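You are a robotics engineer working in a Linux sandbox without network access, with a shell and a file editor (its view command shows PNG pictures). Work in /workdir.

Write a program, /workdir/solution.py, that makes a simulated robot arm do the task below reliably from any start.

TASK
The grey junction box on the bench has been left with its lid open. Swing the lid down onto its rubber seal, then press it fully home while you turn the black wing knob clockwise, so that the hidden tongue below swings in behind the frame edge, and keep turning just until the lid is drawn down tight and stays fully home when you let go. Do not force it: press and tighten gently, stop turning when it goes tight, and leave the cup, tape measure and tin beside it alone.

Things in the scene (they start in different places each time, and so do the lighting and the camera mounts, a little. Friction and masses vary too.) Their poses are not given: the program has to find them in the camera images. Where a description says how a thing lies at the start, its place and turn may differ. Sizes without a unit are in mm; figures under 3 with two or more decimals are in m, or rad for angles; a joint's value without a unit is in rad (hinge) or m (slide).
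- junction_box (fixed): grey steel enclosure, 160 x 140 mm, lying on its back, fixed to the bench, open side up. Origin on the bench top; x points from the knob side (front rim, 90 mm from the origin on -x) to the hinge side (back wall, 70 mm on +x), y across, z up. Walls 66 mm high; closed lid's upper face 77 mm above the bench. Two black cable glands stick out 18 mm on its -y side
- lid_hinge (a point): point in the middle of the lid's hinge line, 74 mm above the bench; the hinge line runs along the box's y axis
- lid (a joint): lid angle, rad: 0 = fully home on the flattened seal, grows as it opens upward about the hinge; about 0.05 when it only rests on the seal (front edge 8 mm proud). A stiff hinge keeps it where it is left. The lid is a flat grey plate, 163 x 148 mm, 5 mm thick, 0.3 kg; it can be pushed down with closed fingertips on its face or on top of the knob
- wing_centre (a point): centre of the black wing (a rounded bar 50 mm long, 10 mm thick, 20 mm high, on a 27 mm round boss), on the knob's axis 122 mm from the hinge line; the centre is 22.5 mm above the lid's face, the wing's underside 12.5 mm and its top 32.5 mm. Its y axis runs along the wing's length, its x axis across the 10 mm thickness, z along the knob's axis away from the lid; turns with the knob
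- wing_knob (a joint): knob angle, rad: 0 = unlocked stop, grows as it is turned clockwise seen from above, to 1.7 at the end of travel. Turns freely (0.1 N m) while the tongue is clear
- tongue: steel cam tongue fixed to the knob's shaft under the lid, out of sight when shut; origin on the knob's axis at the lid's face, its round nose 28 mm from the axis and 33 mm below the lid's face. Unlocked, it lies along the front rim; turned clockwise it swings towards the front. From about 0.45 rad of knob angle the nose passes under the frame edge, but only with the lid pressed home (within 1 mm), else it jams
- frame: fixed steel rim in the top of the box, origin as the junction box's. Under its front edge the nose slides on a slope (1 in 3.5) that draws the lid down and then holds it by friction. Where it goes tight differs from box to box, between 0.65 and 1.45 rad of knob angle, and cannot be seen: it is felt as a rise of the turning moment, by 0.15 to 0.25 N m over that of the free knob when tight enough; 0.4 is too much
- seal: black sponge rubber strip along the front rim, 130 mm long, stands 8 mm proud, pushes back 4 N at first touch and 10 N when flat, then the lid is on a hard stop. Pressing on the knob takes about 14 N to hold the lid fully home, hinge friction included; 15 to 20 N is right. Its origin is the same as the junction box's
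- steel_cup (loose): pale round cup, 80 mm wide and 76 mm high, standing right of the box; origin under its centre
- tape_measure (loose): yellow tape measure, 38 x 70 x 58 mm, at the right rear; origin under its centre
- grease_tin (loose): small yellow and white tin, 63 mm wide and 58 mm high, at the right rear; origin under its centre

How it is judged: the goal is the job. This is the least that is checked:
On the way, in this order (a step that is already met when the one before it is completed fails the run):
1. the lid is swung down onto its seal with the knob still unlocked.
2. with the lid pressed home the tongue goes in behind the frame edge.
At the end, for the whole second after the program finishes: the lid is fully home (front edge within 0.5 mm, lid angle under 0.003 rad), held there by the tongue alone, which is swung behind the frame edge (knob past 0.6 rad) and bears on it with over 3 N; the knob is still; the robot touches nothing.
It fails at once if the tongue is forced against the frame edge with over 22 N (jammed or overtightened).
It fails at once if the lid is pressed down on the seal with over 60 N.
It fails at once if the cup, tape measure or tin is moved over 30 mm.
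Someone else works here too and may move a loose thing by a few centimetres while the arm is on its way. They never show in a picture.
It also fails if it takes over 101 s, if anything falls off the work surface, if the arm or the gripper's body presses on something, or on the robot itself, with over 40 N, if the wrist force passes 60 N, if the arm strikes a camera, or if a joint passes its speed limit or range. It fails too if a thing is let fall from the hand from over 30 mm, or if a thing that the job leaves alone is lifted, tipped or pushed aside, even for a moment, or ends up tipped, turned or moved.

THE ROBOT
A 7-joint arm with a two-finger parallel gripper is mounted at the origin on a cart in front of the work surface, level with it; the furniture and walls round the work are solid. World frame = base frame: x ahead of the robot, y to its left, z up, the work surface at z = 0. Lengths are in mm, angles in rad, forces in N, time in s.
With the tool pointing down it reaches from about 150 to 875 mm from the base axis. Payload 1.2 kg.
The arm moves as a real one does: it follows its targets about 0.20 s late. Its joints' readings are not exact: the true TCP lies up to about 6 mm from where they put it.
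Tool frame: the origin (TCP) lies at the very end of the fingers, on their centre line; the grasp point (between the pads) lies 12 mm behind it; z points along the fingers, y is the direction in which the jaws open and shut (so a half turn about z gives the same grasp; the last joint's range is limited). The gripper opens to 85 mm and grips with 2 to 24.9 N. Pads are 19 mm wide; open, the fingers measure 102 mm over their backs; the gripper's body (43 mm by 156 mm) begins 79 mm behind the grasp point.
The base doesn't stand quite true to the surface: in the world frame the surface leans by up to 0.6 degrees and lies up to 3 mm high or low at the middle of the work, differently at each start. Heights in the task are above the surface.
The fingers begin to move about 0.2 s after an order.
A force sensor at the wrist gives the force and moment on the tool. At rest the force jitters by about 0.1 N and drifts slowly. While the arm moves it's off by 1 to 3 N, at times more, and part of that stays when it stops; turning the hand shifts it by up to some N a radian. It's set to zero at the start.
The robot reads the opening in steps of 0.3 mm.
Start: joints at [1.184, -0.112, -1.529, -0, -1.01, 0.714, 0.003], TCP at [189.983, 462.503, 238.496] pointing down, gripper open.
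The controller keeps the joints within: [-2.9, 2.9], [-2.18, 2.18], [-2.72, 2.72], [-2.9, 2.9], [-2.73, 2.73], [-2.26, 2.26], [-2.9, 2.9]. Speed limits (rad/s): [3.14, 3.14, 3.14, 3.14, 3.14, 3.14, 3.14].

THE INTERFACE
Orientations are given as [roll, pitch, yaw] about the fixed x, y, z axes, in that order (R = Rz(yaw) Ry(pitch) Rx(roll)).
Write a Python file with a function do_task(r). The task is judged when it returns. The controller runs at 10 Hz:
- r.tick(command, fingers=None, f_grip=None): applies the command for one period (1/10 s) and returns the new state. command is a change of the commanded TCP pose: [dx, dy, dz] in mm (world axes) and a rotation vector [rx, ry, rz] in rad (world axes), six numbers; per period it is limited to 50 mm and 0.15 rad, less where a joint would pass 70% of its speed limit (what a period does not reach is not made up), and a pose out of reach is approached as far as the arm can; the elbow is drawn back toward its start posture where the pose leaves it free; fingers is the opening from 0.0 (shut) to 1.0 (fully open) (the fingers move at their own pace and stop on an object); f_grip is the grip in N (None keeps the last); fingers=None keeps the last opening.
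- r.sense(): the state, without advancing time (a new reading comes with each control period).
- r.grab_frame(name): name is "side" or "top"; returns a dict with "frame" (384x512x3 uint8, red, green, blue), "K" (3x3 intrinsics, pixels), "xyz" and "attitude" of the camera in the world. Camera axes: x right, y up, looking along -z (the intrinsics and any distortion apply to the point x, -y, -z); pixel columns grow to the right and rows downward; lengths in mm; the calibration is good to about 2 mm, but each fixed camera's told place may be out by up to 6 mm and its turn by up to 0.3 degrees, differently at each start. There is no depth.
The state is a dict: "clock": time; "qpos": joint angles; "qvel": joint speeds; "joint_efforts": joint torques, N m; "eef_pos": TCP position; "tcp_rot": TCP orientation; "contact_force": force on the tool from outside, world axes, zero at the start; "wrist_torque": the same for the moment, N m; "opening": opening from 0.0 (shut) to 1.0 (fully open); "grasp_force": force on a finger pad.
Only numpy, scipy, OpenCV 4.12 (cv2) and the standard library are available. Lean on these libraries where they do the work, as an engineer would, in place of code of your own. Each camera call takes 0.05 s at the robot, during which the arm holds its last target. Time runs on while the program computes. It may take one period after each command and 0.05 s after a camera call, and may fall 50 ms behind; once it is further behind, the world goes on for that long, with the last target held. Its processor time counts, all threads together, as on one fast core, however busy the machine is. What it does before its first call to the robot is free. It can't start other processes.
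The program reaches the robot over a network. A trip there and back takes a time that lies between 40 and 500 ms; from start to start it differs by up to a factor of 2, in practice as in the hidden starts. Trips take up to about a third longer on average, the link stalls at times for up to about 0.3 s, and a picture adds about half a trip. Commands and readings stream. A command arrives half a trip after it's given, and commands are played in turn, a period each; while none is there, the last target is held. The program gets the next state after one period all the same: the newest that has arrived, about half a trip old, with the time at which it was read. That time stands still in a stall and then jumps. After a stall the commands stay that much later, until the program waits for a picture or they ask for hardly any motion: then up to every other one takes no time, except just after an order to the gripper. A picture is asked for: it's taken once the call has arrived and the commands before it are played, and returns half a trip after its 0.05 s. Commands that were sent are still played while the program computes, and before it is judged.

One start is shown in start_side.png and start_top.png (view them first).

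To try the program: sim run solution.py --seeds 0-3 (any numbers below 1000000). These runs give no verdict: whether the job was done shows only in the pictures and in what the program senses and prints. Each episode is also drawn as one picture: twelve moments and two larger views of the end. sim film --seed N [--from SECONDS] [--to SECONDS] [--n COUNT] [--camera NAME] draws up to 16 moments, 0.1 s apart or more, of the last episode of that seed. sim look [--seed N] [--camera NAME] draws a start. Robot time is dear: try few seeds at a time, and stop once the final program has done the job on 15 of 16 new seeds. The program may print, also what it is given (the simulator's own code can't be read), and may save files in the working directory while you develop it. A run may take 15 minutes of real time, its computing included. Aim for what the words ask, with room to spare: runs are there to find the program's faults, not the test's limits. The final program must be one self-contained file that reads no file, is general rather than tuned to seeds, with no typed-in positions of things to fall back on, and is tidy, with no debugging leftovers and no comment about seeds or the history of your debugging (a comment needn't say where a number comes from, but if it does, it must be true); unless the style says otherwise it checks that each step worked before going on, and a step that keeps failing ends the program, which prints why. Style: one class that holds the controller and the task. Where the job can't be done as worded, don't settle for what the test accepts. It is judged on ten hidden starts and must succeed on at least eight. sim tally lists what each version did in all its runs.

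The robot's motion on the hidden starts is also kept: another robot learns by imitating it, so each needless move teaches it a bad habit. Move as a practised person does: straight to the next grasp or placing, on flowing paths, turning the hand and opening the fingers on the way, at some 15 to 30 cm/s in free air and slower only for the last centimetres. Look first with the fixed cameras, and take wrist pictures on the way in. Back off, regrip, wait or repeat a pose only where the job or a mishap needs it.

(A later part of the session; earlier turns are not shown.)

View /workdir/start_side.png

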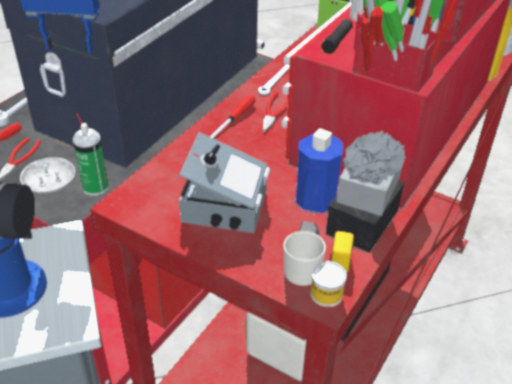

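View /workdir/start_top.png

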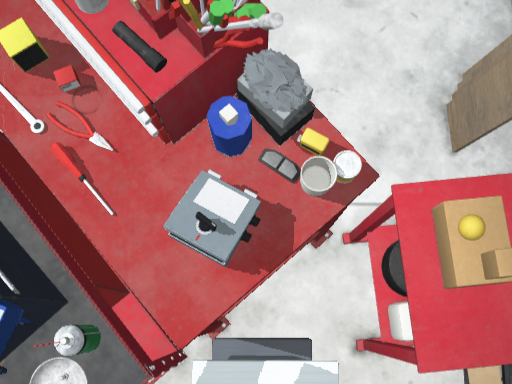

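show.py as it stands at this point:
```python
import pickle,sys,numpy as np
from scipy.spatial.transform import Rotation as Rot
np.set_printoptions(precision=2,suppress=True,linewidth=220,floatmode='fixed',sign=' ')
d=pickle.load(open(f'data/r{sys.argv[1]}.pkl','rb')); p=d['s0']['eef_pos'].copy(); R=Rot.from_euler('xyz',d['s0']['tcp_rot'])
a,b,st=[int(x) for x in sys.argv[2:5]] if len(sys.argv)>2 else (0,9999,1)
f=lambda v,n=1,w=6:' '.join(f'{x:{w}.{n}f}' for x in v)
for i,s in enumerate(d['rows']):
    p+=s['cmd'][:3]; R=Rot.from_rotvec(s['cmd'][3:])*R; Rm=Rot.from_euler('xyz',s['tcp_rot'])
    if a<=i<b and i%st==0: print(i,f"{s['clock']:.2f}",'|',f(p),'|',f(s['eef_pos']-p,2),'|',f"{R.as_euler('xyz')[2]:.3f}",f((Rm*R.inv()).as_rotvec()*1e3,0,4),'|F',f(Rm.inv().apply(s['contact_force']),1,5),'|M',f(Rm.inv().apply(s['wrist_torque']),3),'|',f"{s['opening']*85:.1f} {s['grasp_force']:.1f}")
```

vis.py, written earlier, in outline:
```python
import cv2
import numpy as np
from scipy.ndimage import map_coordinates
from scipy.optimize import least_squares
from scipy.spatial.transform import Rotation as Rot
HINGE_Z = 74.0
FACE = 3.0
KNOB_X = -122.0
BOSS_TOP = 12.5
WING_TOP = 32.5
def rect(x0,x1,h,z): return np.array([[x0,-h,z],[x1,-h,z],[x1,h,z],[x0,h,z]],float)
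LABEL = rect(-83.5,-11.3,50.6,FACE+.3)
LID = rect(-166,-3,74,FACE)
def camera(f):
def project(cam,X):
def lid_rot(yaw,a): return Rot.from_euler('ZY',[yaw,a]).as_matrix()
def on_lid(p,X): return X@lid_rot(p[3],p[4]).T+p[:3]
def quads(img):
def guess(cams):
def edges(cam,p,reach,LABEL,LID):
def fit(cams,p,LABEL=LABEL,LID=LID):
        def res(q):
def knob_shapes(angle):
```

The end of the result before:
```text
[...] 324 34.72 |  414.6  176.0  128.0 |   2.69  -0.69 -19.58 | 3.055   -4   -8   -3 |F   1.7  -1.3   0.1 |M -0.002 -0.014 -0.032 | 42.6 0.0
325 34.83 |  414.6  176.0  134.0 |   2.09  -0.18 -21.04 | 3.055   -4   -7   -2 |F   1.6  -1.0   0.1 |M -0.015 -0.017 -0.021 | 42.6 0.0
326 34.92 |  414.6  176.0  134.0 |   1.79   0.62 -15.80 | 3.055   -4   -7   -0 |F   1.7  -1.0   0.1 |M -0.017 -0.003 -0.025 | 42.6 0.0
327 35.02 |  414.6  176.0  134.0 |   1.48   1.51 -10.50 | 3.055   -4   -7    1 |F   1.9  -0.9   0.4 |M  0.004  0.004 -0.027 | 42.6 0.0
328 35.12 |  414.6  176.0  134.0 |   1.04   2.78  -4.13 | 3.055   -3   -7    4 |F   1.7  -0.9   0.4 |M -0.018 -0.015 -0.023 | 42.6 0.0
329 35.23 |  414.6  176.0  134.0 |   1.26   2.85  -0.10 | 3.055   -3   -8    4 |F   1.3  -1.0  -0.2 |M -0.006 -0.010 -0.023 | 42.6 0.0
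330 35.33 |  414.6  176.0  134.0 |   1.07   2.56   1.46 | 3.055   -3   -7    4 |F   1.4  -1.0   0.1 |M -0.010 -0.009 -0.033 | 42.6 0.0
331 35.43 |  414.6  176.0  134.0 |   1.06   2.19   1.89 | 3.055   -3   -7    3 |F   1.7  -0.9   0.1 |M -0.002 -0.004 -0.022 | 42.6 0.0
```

```bash
cd /workdir; python3 show.py 0 104 224 2; cat > fr.py <<'E'
import pickle,sys,cv2,numpy as np
from vis import *
d=pickle.load(open(f'data/r{sys.argv[1]}.pkl','rb'))
cams=[camera(f[2]) for f in d['frames'][:2]]; q,_,_=fit(cams,guess(cams)[1])
rows={'side':[],'top':[]}
for n,i,f,s in d['frames'][2:]:
    c=camera(f); c['shift']=cams[n=='top']['shift']
    u0=np.round(project(c,on_lid(np.r_[q[:4],.2],np.array([-110,0,60.])))).astype(int)-80
    im=cv2.resize(c['img'][u0[1]:u0[1]+160,u0[0]:u0[0]+160,::-1],None,fx=3,fy=3,interpolation=cv2.INTER_CUBIC)
    R=Rot.from_euler('xyz',s['tcp_rot']); o=s['opening']*42.5
    for X in ([0,o,0],[0,-o,0],[21,78,-91],[-21,78,-91],[21,-78,-91],[-21,-78,-91]):
        u=(project(c,s['eef_pos']+R.apply(X))-u0+.5)*3-.5; cv2.circle(im,tuple(u.round().astype(int)),2,(0,255,0),-1)
    rows[n].append(im)
cv2.imwrite('pics/fr.png',np.vstack([np.hstack(v) for v in rows.values()]))
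E
python3 fr.py 0
```

View /workdir/pics/fr.png

View /workdir/pics/film_9_2.png

```text
104 12.20 |  428.4  173.7  118.3 |   3.01  -0.81   8.88 | -2.406   38   39   -1 |F   1.5   0.2  -1.5 |M -0.009  0.108  0.075 | 11.4 5.9
106 12.40 |  427.4  174.5  114.8 |   2.69  -0.62   8.89 | -2.407   39   39   -1 |F   1.7   1.0  -1.6 |M -0.110  0.160  0.066 | 11.4 5.9
108 12.60 |  426.5  175.3  111.3 |   2.40  -0.44   8.90 | -2.407   39   39   -1 |F   2.5   0.9  -1.4 |M -0.166  0.239  0.067 | 11.4 5.9
110 12.81 |  425.7  176.0  107.8 |   2.07  -0.22   8.74 | -2.408   38   39   -1 |F   2.8   1.3  -2.0 |M -0.179  0.346  0.086 | 11.4 5.9
112 13.01 |  425.3  176.3  106.1 |   1.44   0.25   6.96 | -2.408   29   28   -1 |F   3.4   1.2  -1.7 |M -0.180  0.474  0.095 | 11.4 5.9
114 13.19 |  425.3  176.3  106.1 |   0.61   0.89   3.77 | -2.408   12    8   -1 |F   4.0   1.1  -1.6 |M -0.225  0.550  0.076 | 11.4 5.9
116 13.40 |  425.3  176.3  106.1 |   0.29   1.13   2.36 | -2.408    4   -2   -0 |F   4.4   1.9  -2.1 |M -0.360  0.638  0.071 | 11.4 5.9
118 13.60 |  425.2  176.4  105.7 |   0.40   1.03   2.53 | -2.408    5   -1   -0 |F   4.9   2.8  -2.2 |M -0.503  0.702  0.076 | 11.4 5.9
120 13.81 |  424.9  176.7  105.0 |   0.67   0.77   3.18 | -2.408    8    3   -0 |F   4.9   3.1  -2.4 |M -0.561  0.735  0.065 | 11.4 5.9
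122 14.01 |  424.6  177.0  104.3 |   0.83   0.59   3.42 | -2.408    9    5   -0 |F   5.1   2.9  -2.2 |M -0.539  0.739  0.077 | 11.4 5.9
124 14.19 |  424.4  177.2  103.6 |   0.93   0.46   3.50 | -2.408   10    5   -0 |F   4.9   2.8  -2.3 |M -0.503  0.724  0.082 | 11.4 5.9
126 14.40 |  424.1  177.5  102.9 |   1.00   0.35   3.45 | -2.408    9    5   -0 |F   4.9   2.4  -2.1 |M -0.480  0.762  0.078 | 11.4 5.9
128 14.61 |  423.9  177.7  102.2 |   1.06   0.26   3.40 | -2.408    9    4   -0 |F   4.9   2.5  -2.2 |M -0.455  0.760  0.084 | 11.4 5.9
130 14.81 |  423.6  177.9  101.4 |   1.13   0.16   3.38 | -2.408    9    4   -0 |F   5.1   2.4  -2.0 |M -0.429  0.767  0.074 | 11.4 5.9
132 15.00 |  423.4  178.1  100.7 |   1.20   0.05   3.40 | -2.408    9    4   -0 |F   5.2   2.3  -2.1 |M -0.415  0.792  0.075 | 11.4 5.9
134 15.18 |  423.2  178.4  100.0 |   1.36  -0.11   3.75 | -2.408    9    4   -1 |F   5.4   2.3  -3.2 |M -0.395  0.842  0.083 | 11.4 5.9
136 15.40 |  423.0  178.6   99.3 |   1.59  -0.33   4.40 | -2.408    8    3   -1 |F   5.8   1.9  -4.9 |M -0.372  0.952  0.077 | 11.4 5.9
138 15.59 |  422.8  178.7   98.5 |   1.80  -0.54   5.06 | -2.408    9    3   -1 |F   6.1   2.0  -6.1 |M -0.402  1.020  0.079 | 11.4 6.0
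140 15.80 |  422.6  178.9   97.8 |   1.91  -0.67   5.33 | -2.408    9    3   -2 |F   6.1   2.0  -6.6 |M -0.399  1.033  0.064 | 11.4 6.0
142 16.01 |  422.4  179.1   97.1 |   2.06  -0.79   5.56 | -2.408    9    2   -2 |F   6.4   1.9  -7.2 |M -0.429  1.068  0.088 | 11.4 6.1
144 16.20 |  422.2  179.3   96.5 |   2.17  -0.91   5.72 | -2.408    8    1   -3 |F   6.4   1.9  -7.6 |M -0.420  1.091  0.083 | 11.4 6.1
146 16.41 |  422.1  179.4   95.9 |   2.20  -0.93   5.82 | -2.408    4   -4   -3 |F   6.5   1.8  -8.1 |M -0.423  1.113  0.090 | 11.4 6.2
148 16.60 |  422.0  179.5   95.3 |   2.24  -0.97   6.04 | -2.408    2   -6   -3 |F   6.6   1.8  -8.7 |M -0.404  1.144  0.071 | 11.4 6.2
150 16.79 |  422.0  179.6   94.7 |   2.26  -1.01   6.29 | -2.408    2   -7   -4 |F   6.8   1.9  -9.0 |M -0.430  1.149  0.079 | 11.4 6.2
152 17.00 |  421.9  179.7   94.1 |   2.28  -1.04   6.50 | -2.408    2   -7   -4 |F   7.0   1.9  -9.5 |M -0.430  1.172  0.091 | 11.4 6.2
154 17.20 |  421.8  179.8   93.5 |   2.32  -1.08   6.75 | -2.408    2   -7   -4 |F   7.1   2.1  -9.8 |M -0.431  1.176  0.063 | 11.4 6.1
156 17.39 |  421.7  179.9   92.9 |   2.63  -0.95   6.80 | -2.408    2   -8   -4 |F   6.6   2.1  -8.9 |M -0.441  1.099  0.080 | 11.4 6.1
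158 17.59 |  421.6  180.0   92.3 |   3.02  -0.83   7.01 | -2.408    3  -10   -4 |F   6.4   1.7  -9.1 |M -0.412  1.085  0.085 | 11.4 6.1
160 17.81 |  421.5  180.1   91.7 |   3.38  -0.71   7.22 | -2.408    3  -11   -4 |F   6.3   1.8  -9.3 |M -0.400  1.044  0.085 | 11.4 6.1
162 17.99 |  421.4  180.2   91.1 |   3.70  -0.64   7.50 | -2.408    4  -12   -4 |F   6.3   1.8  -9.4 |M -0.416  1.034  0.096 | 11.4 6.1
164 18.19 |  421.3  180.3   90.5 |   4.03  -0.56   7.75 | -2.408    4  -13   -4 |F   6.0   1.6  -9.5 |M -0.369  0.985  0.101 | 11.4 6.1
166 18.40 |  421.2  180.4   89.9 |   4.35  -0.47   7.98 | -2.408    5  -14   -4 |F   5.9   1.7  -9.6 |M -0.377  0.948  0.090 | 11.4 6.1
168 18.60 |  421.1  180.5   89.3 |   4.66  -0.39   8.23 | -2.408    5  -15   -4 |F   5.8   1.7  -9.6 |M -0.350  0.942  0.071 | 11.4 6.1
170 18.80 |  421.0  180.6   88.7 |   4.96  -0.32   8.47 | -2.408    5  -15   -4 |F   5.6   1.6  -9.9 |M -0.362  0.917  0.085 | 11.4 6.1
172 18.97 |  421.0  180.7   88.1 |   5.22  -0.27   8.78 | -2.408    6  -16   -5 |F   5.4   1.7  -9.8 |M -0.358  0.901  0.092 | 11.4 6.1
174 19.21 |  420.9  180.8   87.5 |   5.53  -0.18   8.94 | -2.408    6  -17   -5 |F   5.4   1.7 -10.0 |M -0.351  0.872  0.097 | 11.4 6.1
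176 19.40 |  420.8  180.9   86.9 |   5.76  -0.13   9.18 | -2.408    6  -18   -5 |F   5.4   1.5 -10.0 |M -0.357  0.848  0.090 | 11.4 6.1
178 19.61 |  420.7  181.0   86.3 |   6.00  -0.07   9.39 | -2.408    7  -19   -5 |F   5.3   1.5 -10.0 |M -0.332  0.848  0.100 | 11.4 6.1
180 19.80 |  420.6  181.0   85.7 |   6.22  -0.02   9.62 | -2.408    7  -19   -5 |F   5.2   1.5 -10.2 |M -0.332  0.812  0.091 | 11.4 6.1
182 20.00 |  420.6  181.1   85.1 |   6.50   0.07   9.71 | -2.408    7  -20   -5 |F   5.1   1.4 -10.1 |M -0.328  0.797  0.101 | 11.4 6.1
184 20.21 |  420.5  181.2   84.5 |   6.76   0.17   9.79 | -2.408    8  -21   -5 |F   5.0   1.5 -10.2 |M -0.324  0.763  0.098 | 11.4 6.1
186 20.40 |  420.4  181.3   83.9 |   7.00   0.25   9.92 | -2.408    8  -21   -5 |F   4.8   1.3 -10.3 |M -0.315  0.740  0.093 | 11.4 6.1
188 20.61 |  420.3  181.4   83.3 |   7.26   0.33  10.00 | -2.408    8  -22   -5 |F   4.6   1.3 -10.4 |M -0.307  0.729  0.092 | 11.4 6.1
190 20.81 |  420.3  181.5   82.7 |   7.50   0.42  10.10 | -2.408    9  -23   -5 |F   4.7   1.3 -10.4 |M -0.311  0.706  0.091 | 11.4 6.1
192 21.01 |  420.2  181.5   82.1 |   7.73   0.50  10.20 | -2.408    9  -23   -5 |F   4.4   1.2 -10.6 |M -0.287  0.690  0.083 | 11.4 6.1
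194 21.20 |  420.1  181.6   81.5 |   7.96   0.57  10.31 | -2.408    9  -24   -5 |F   4.5   1.3 -10.6 |M -0.292  0.666  0.093 | 11.4 6.1
196 21.41 |  420.1  181.7   80.9 |   8.20   0.64  10.38 | -2.408    9  -24   -6 |F   4.3   1.0 -10.6 |M -0.275  0.624  0.077 | 11.4 6.1
198 21.61 |  420.0  181.7   80.3 |   8.42   0.72  10.47 | -2.408   10  -25   -6 |F   4.2   1.1 -10.7 |M -0.301  0.618  0.088 | 11.4 6.1
200 21.80 |  420.0  181.8   79.7 |   8.63   0.79  10.58 | -2.408   10  -25   -6 |F   4.1   0.9 -10.8 |M -0.287  0.593  0.116 | 11.4 6.1
202 22.00 |  419.9  181.9   79.1 |   8.83   0.87  10.67 | -2.408   10  -26   -6 |F   4.0   0.8 -10.9 |M -0.277  0.571  0.097 | 11.4 6.1
204 22.20 |  419.9  181.9   78.5 |   9.03   0.95  10.75 | -2.408   10  -26   -6 |F   3.9   0.9 -11.0 |M -0.278  0.567  0.089 | 11.4 6.1
206 22.40 |  419.8  182.0   77.9 |   9.23   1.02  10.83 | -2.408   10  -27   -6 |F   3.8   0.8 -11.1 |M -0.278  0.533  0.104 | 11.4 6.1
208 22.61 |  419.8  182.0   77.6 |   9.41   1.12  10.58 | -2.408   11  -27   -6 |F   3.8   0.7 -11.0 |M -0.246  0.495  0.085 | 11.4 6.1
210 22.78 |  419.8  182.0   77.6 |   8.89   1.94   9.93 | -2.408   10  -27   -4 |F   3.9   0.0 -10.7 |M -0.151  0.592  0.108 | 10.3 24.2
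212 23.00 |  419.8  182.0   77.6 |   8.86   1.93   9.76 | -2.408   10  -27   -4 |F   3.7   0.8 -11.2 |M -0.344  0.551  0.094 | 10.3 24.3
214 23.21 |  419.8  182.0   77.6 |   8.86   1.93   9.74 | -2.408   10  -27   -4 |F   3.6   1.0 -11.2 |M -0.386  0.539  0.100 | 10.3 24.3
216 23.40 |  419.8  182.0   77.6 |   8.86   1.93   9.73 | -2.408   10  -27   -4 |F   3.5   1.0 -11.2 |M -0.370  0.536  0.096 | 10.3 24.3
218 24.12 |  419.7  182.0   77.5 |   8.96   1.97   9.83 | -2.418   10  -27    6 |F   3.6   0.9 -11.3 |M -0.368  0.546  0.091 | 10.3 24.3
220 24.32 |  419.5  181.9   77.3 |   9.16   2.04  10.01 | -2.438   10  -27   23 |F   3.7   1.0 -11.3 |M -0.369  0.558  0.071 | 10.3 24.3
222 24.52 |  419.3  181.8   77.1 |   9.28   2.14   9.93 | -2.458   10  -27   30 |F   3.6   0.7 -11.2 |M -0.374  0.553  0.065 | 10.0 24.6
```

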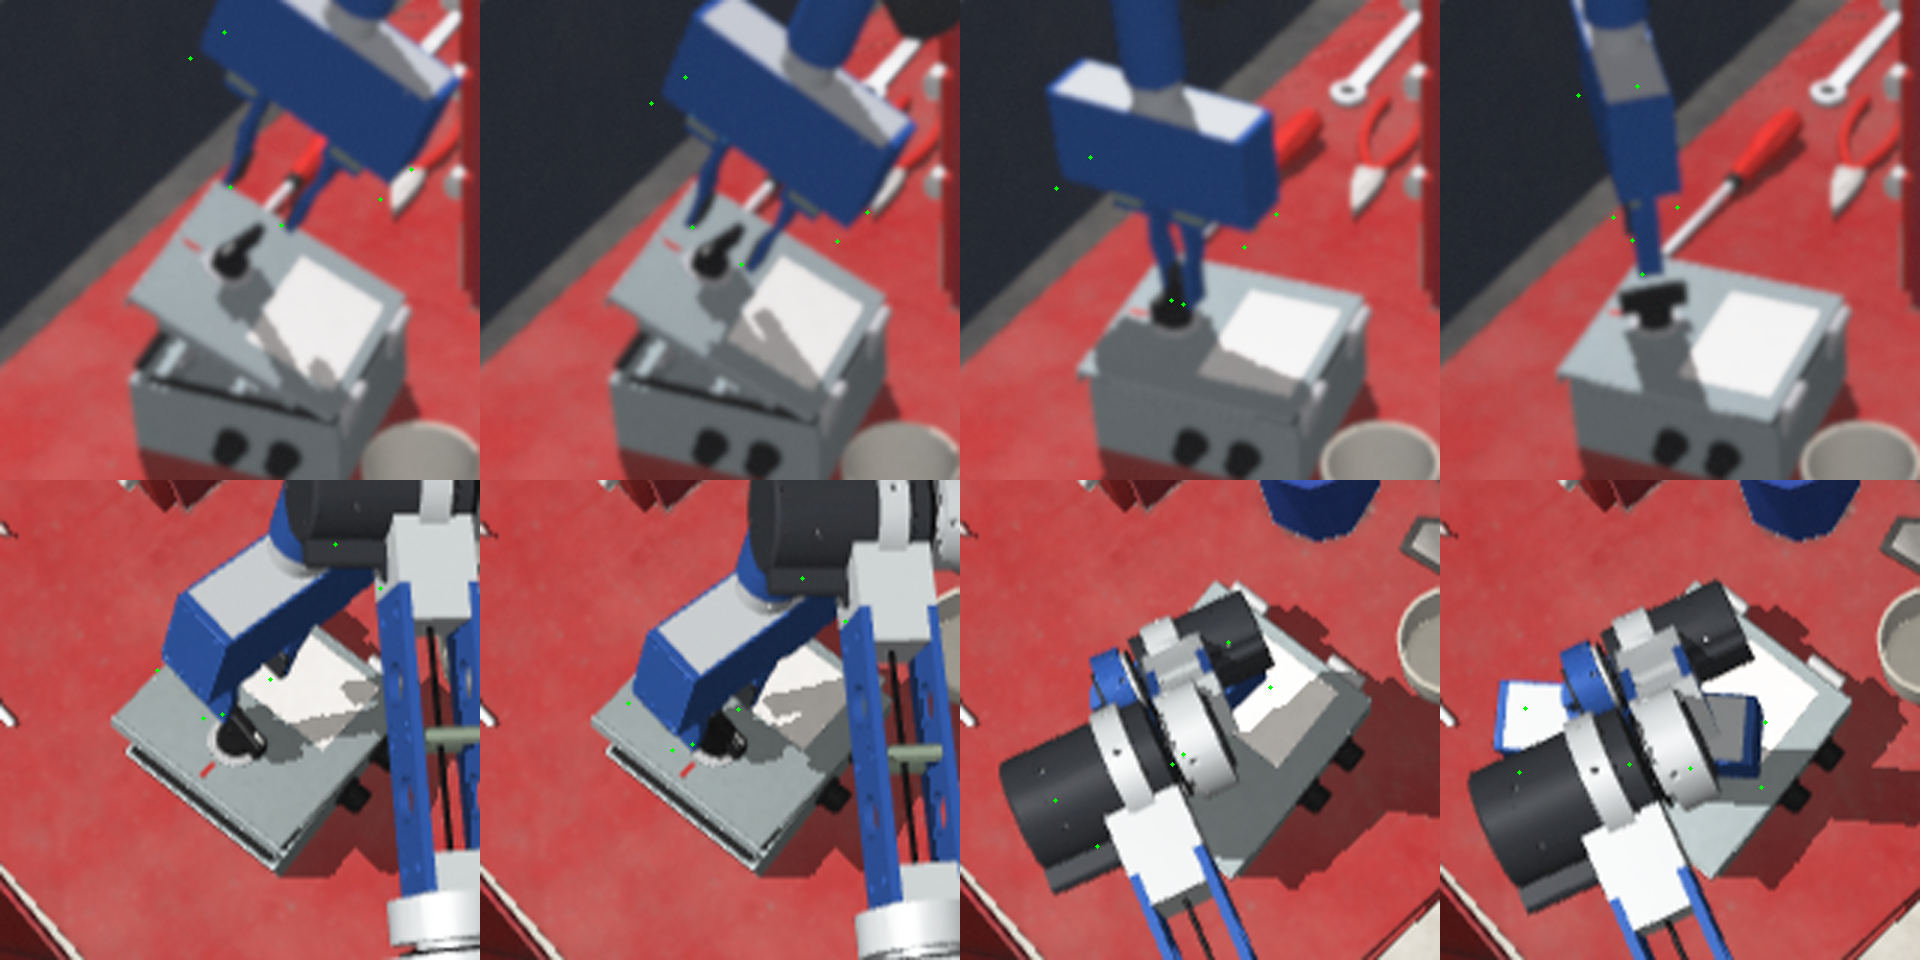

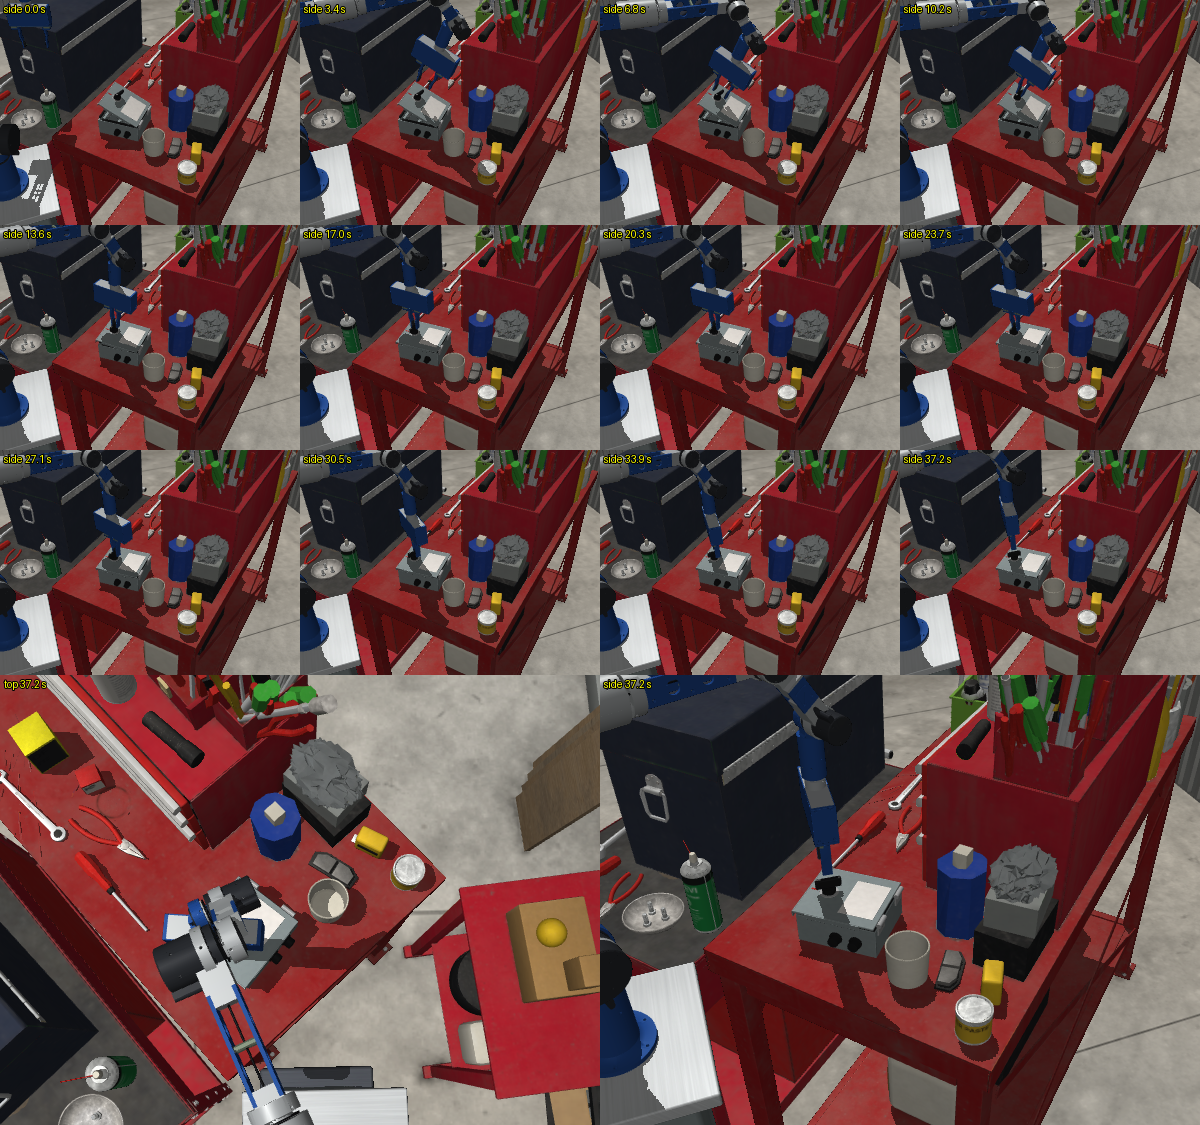

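```bash
cd /workdir; cat > comp.py <<'E'
import pickle,numpy as np
from scipy.spatial.transform import Rotation as Rot
from scipy.optimize import least_squares
np.set_printoptions(precision=3,suppress=True,linewidth=200)
d=pickle.load(open('data/r0.pkl','rb')); rows=d['rows']
Q=np.array([s['qpos'] for s in rows]);P=np.array([s['eef_pos'] for s in rows]);RR=Rot.from_euler('xyz',[s['tcp_rot'] for s in rows])
print(Q[[0,34,120,220,305]])
import itertools
ex,ey,ez=np.eye(3)
def chain(q,ax):
    R=Rot.identity();out=[]
    for a,t in zip(ax,q): R=R*Rot.from_rotvec(a*t); out.append(R)
    return out
best=[]
for s in itertools.product([1,-1],repeat=6):
    ax=[ez,s[0]*ey,s[1]*ey,s[2]*ez,s[3]*ey,s[4]*ey,s[5]*ez]
    E=Rot.concatenate([chain(Q[i],ax)[-1].inv()*RR[i] for i in range(0,330,20)]); best.append(((E*E.mean().inv()).magnitude().mean(),s))
best.sort();print(best[:3]); s=best[0][1]; ax=[ez,s[0]*ey,s[1]*ey,s[2]*ez,s[3]*ey,s[4]*ey,s[5]*ez]
CH=[chain(q,ax) for q in Q]
A=np.array([np.c_[ez,c[1].apply(ez),c[2].apply(ez),c[4].apply(ez),c[5].apply(ez)] for c in CH]); L,res=np.linalg.lstsq(A.reshape(-1,5),P.ravel())[:2]; print('links',L,np.sqrt(res/P.size))
def jac(i):
    c=CH[i]; o=np.cumsum((A[i]*L).T,0); org=[o[0],o[0],o[1],o[2],o[2],o[3],o[4]]
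    return np.array([np.r_[np.cross(R.apply(a),o[4]-p)/1e3,R.apply(a)] for R,a,p in zip(c,ax,org)]).T
p=d['s0']['eef_pos']+np.cumsum([s['cmd'][:3] for s in rows],0); R=Rot.from_euler('xyz',d['s0']['tcp_rot']);Rc=[]
for s_ in rows: R=Rot.from_rotvec(s_['cmd'][3:])*R; Rc.append(R)
I=[i for i in list(range(118,217))+list(range(225,310))+[314,315]]
D=np.array([np.r_[(P[i]-p[i-4])/1e3,(RR[i]*Rc[i-4].inv()).as_rotvec()] for i in I])
def W(i,l):
    F=rows[i]['contact_force']-rows[330]['contact_force']; M=rows[i]['wrist_torque']-rows[330]['wrist_torque']
    return np.r_[F,M-np.cross(RR[i].apply(ez)*l,F)]
J=[jac(i) for i in I]
def res(z): return ((np.array([j@(z[:7]*(j.T@W(i,z[13]))) for j,i in zip(J,I)])+z[7:13]-D)*[1e3,1e3,1e3,200,200,50]).ravel()
o=least_squares(res,np.r_[np.full(7,.01),np.zeros(6),.16]); z=o.x; print('K',1/z[:7],z[7:],o.fun.reshape(-1,6).std(0))
for i in (34,120,220,305):
    j=jac(i); T=np.kron(np.eye(2),Rot.from_euler('z',-Q[i,0]).as_matrix()); C=T@j@np.diag(z[:7])@j.T@T.T*1e3; print(i);print(C)
E
python3 comp.py
```

```text
[[ 1.184 -0.108 -1.529  0.003 -1.016  0.711  0.003]
 [ 0.069  0.077 -1.498  0.313 -1.037  0.832 -0.619]
 [ 0.336 -0.136 -1.803  0.07  -0.971  0.54  -0.403]
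 [ 0.41  -0.167 -1.874 -0.002 -0.932  0.473 -0.316]
 [ 0.405 -0.179 -1.888 -0.018 -0.929  0.464  0.479]]
[(np.float64(3.5914494066125033e-16), (1, -1, 1, -1, 1, 1)), (np.float64(0.11909088437724466), (1, 1, -1, 1, -1, 1)), (np.float64(0.14046874016315883), (-1, 1, -1, -1, 1, -1))]
links [208.611 359.489 456.809 134.863 295.47 ] [0.746]
K [ 913.149 3453.801  517.983  123.179  239.043   88.821   13.991] [ 0.008  0.001  0.004  0.008 -0.027  0.005  0.214] [0.565 0.897 0.733 0.553 0.326 0.192]
34
[[  1.857   0.033   0.027  -0.002  -5.349  -1.626]
 [  0.033   1.412   0.352   3.078  -0.309   0.396]
 [  0.027   0.352   0.634   0.998  -0.006   0.311]
 [ -0.002   3.078   0.998  14.446  -6.243  19.286]
 [ -5.349  -0.309  -0.006  -6.243  22.393 -14.586]
 [ -1.626   0.396   0.311  19.286 -14.586  61.511]]
120
[[ 2.103 -0.021  0.52  -0.012 -5.952 -0.384]
 [-0.021  1.566  0.091  3.275  0.041  0.189]
 [ 0.52   0.091  0.581  0.227 -1.218 -0.029]
 [-0.012  3.275  0.227  8.139 -0.078  1.834]
 [-5.952  0.041 -1.218 -0.078 17.933 -3.888]
 [-0.384  0.189 -0.029  1.834 -3.888 72.278]]
220
[[ 2.139  0.001  0.655  0.    -6.009  0.008]
 [ 0.001  1.535 -0.002  3.215 -0.002  0.068]
 [ 0.655 -0.002  0.62  -0.005 -1.553  0.001]
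 [ 0.     3.215 -0.005  8.027 -0.006 -3.156]
 [-6.009 -0.002 -1.553 -0.006 17.662  0.084]
 [ 0.008  0.068  0.001 -3.156  0.084 72.661]]
305
[[ 2.138  0.008  0.675  0.004 -6.007  0.097]
 [ 0.008  1.528 -0.022  3.206 -0.02   0.064]
 [ 0.675 -0.022  0.63  -0.055 -1.609  0.016]
 [ 0.004  3.206 -0.055  8.076 -0.087 -3.928]
 [-6.007 -0.02  -1.609 -0.087 17.679  0.97 ]
 [ 0.097  0.064  0.016 -3.928  0.97  72.595]]
```

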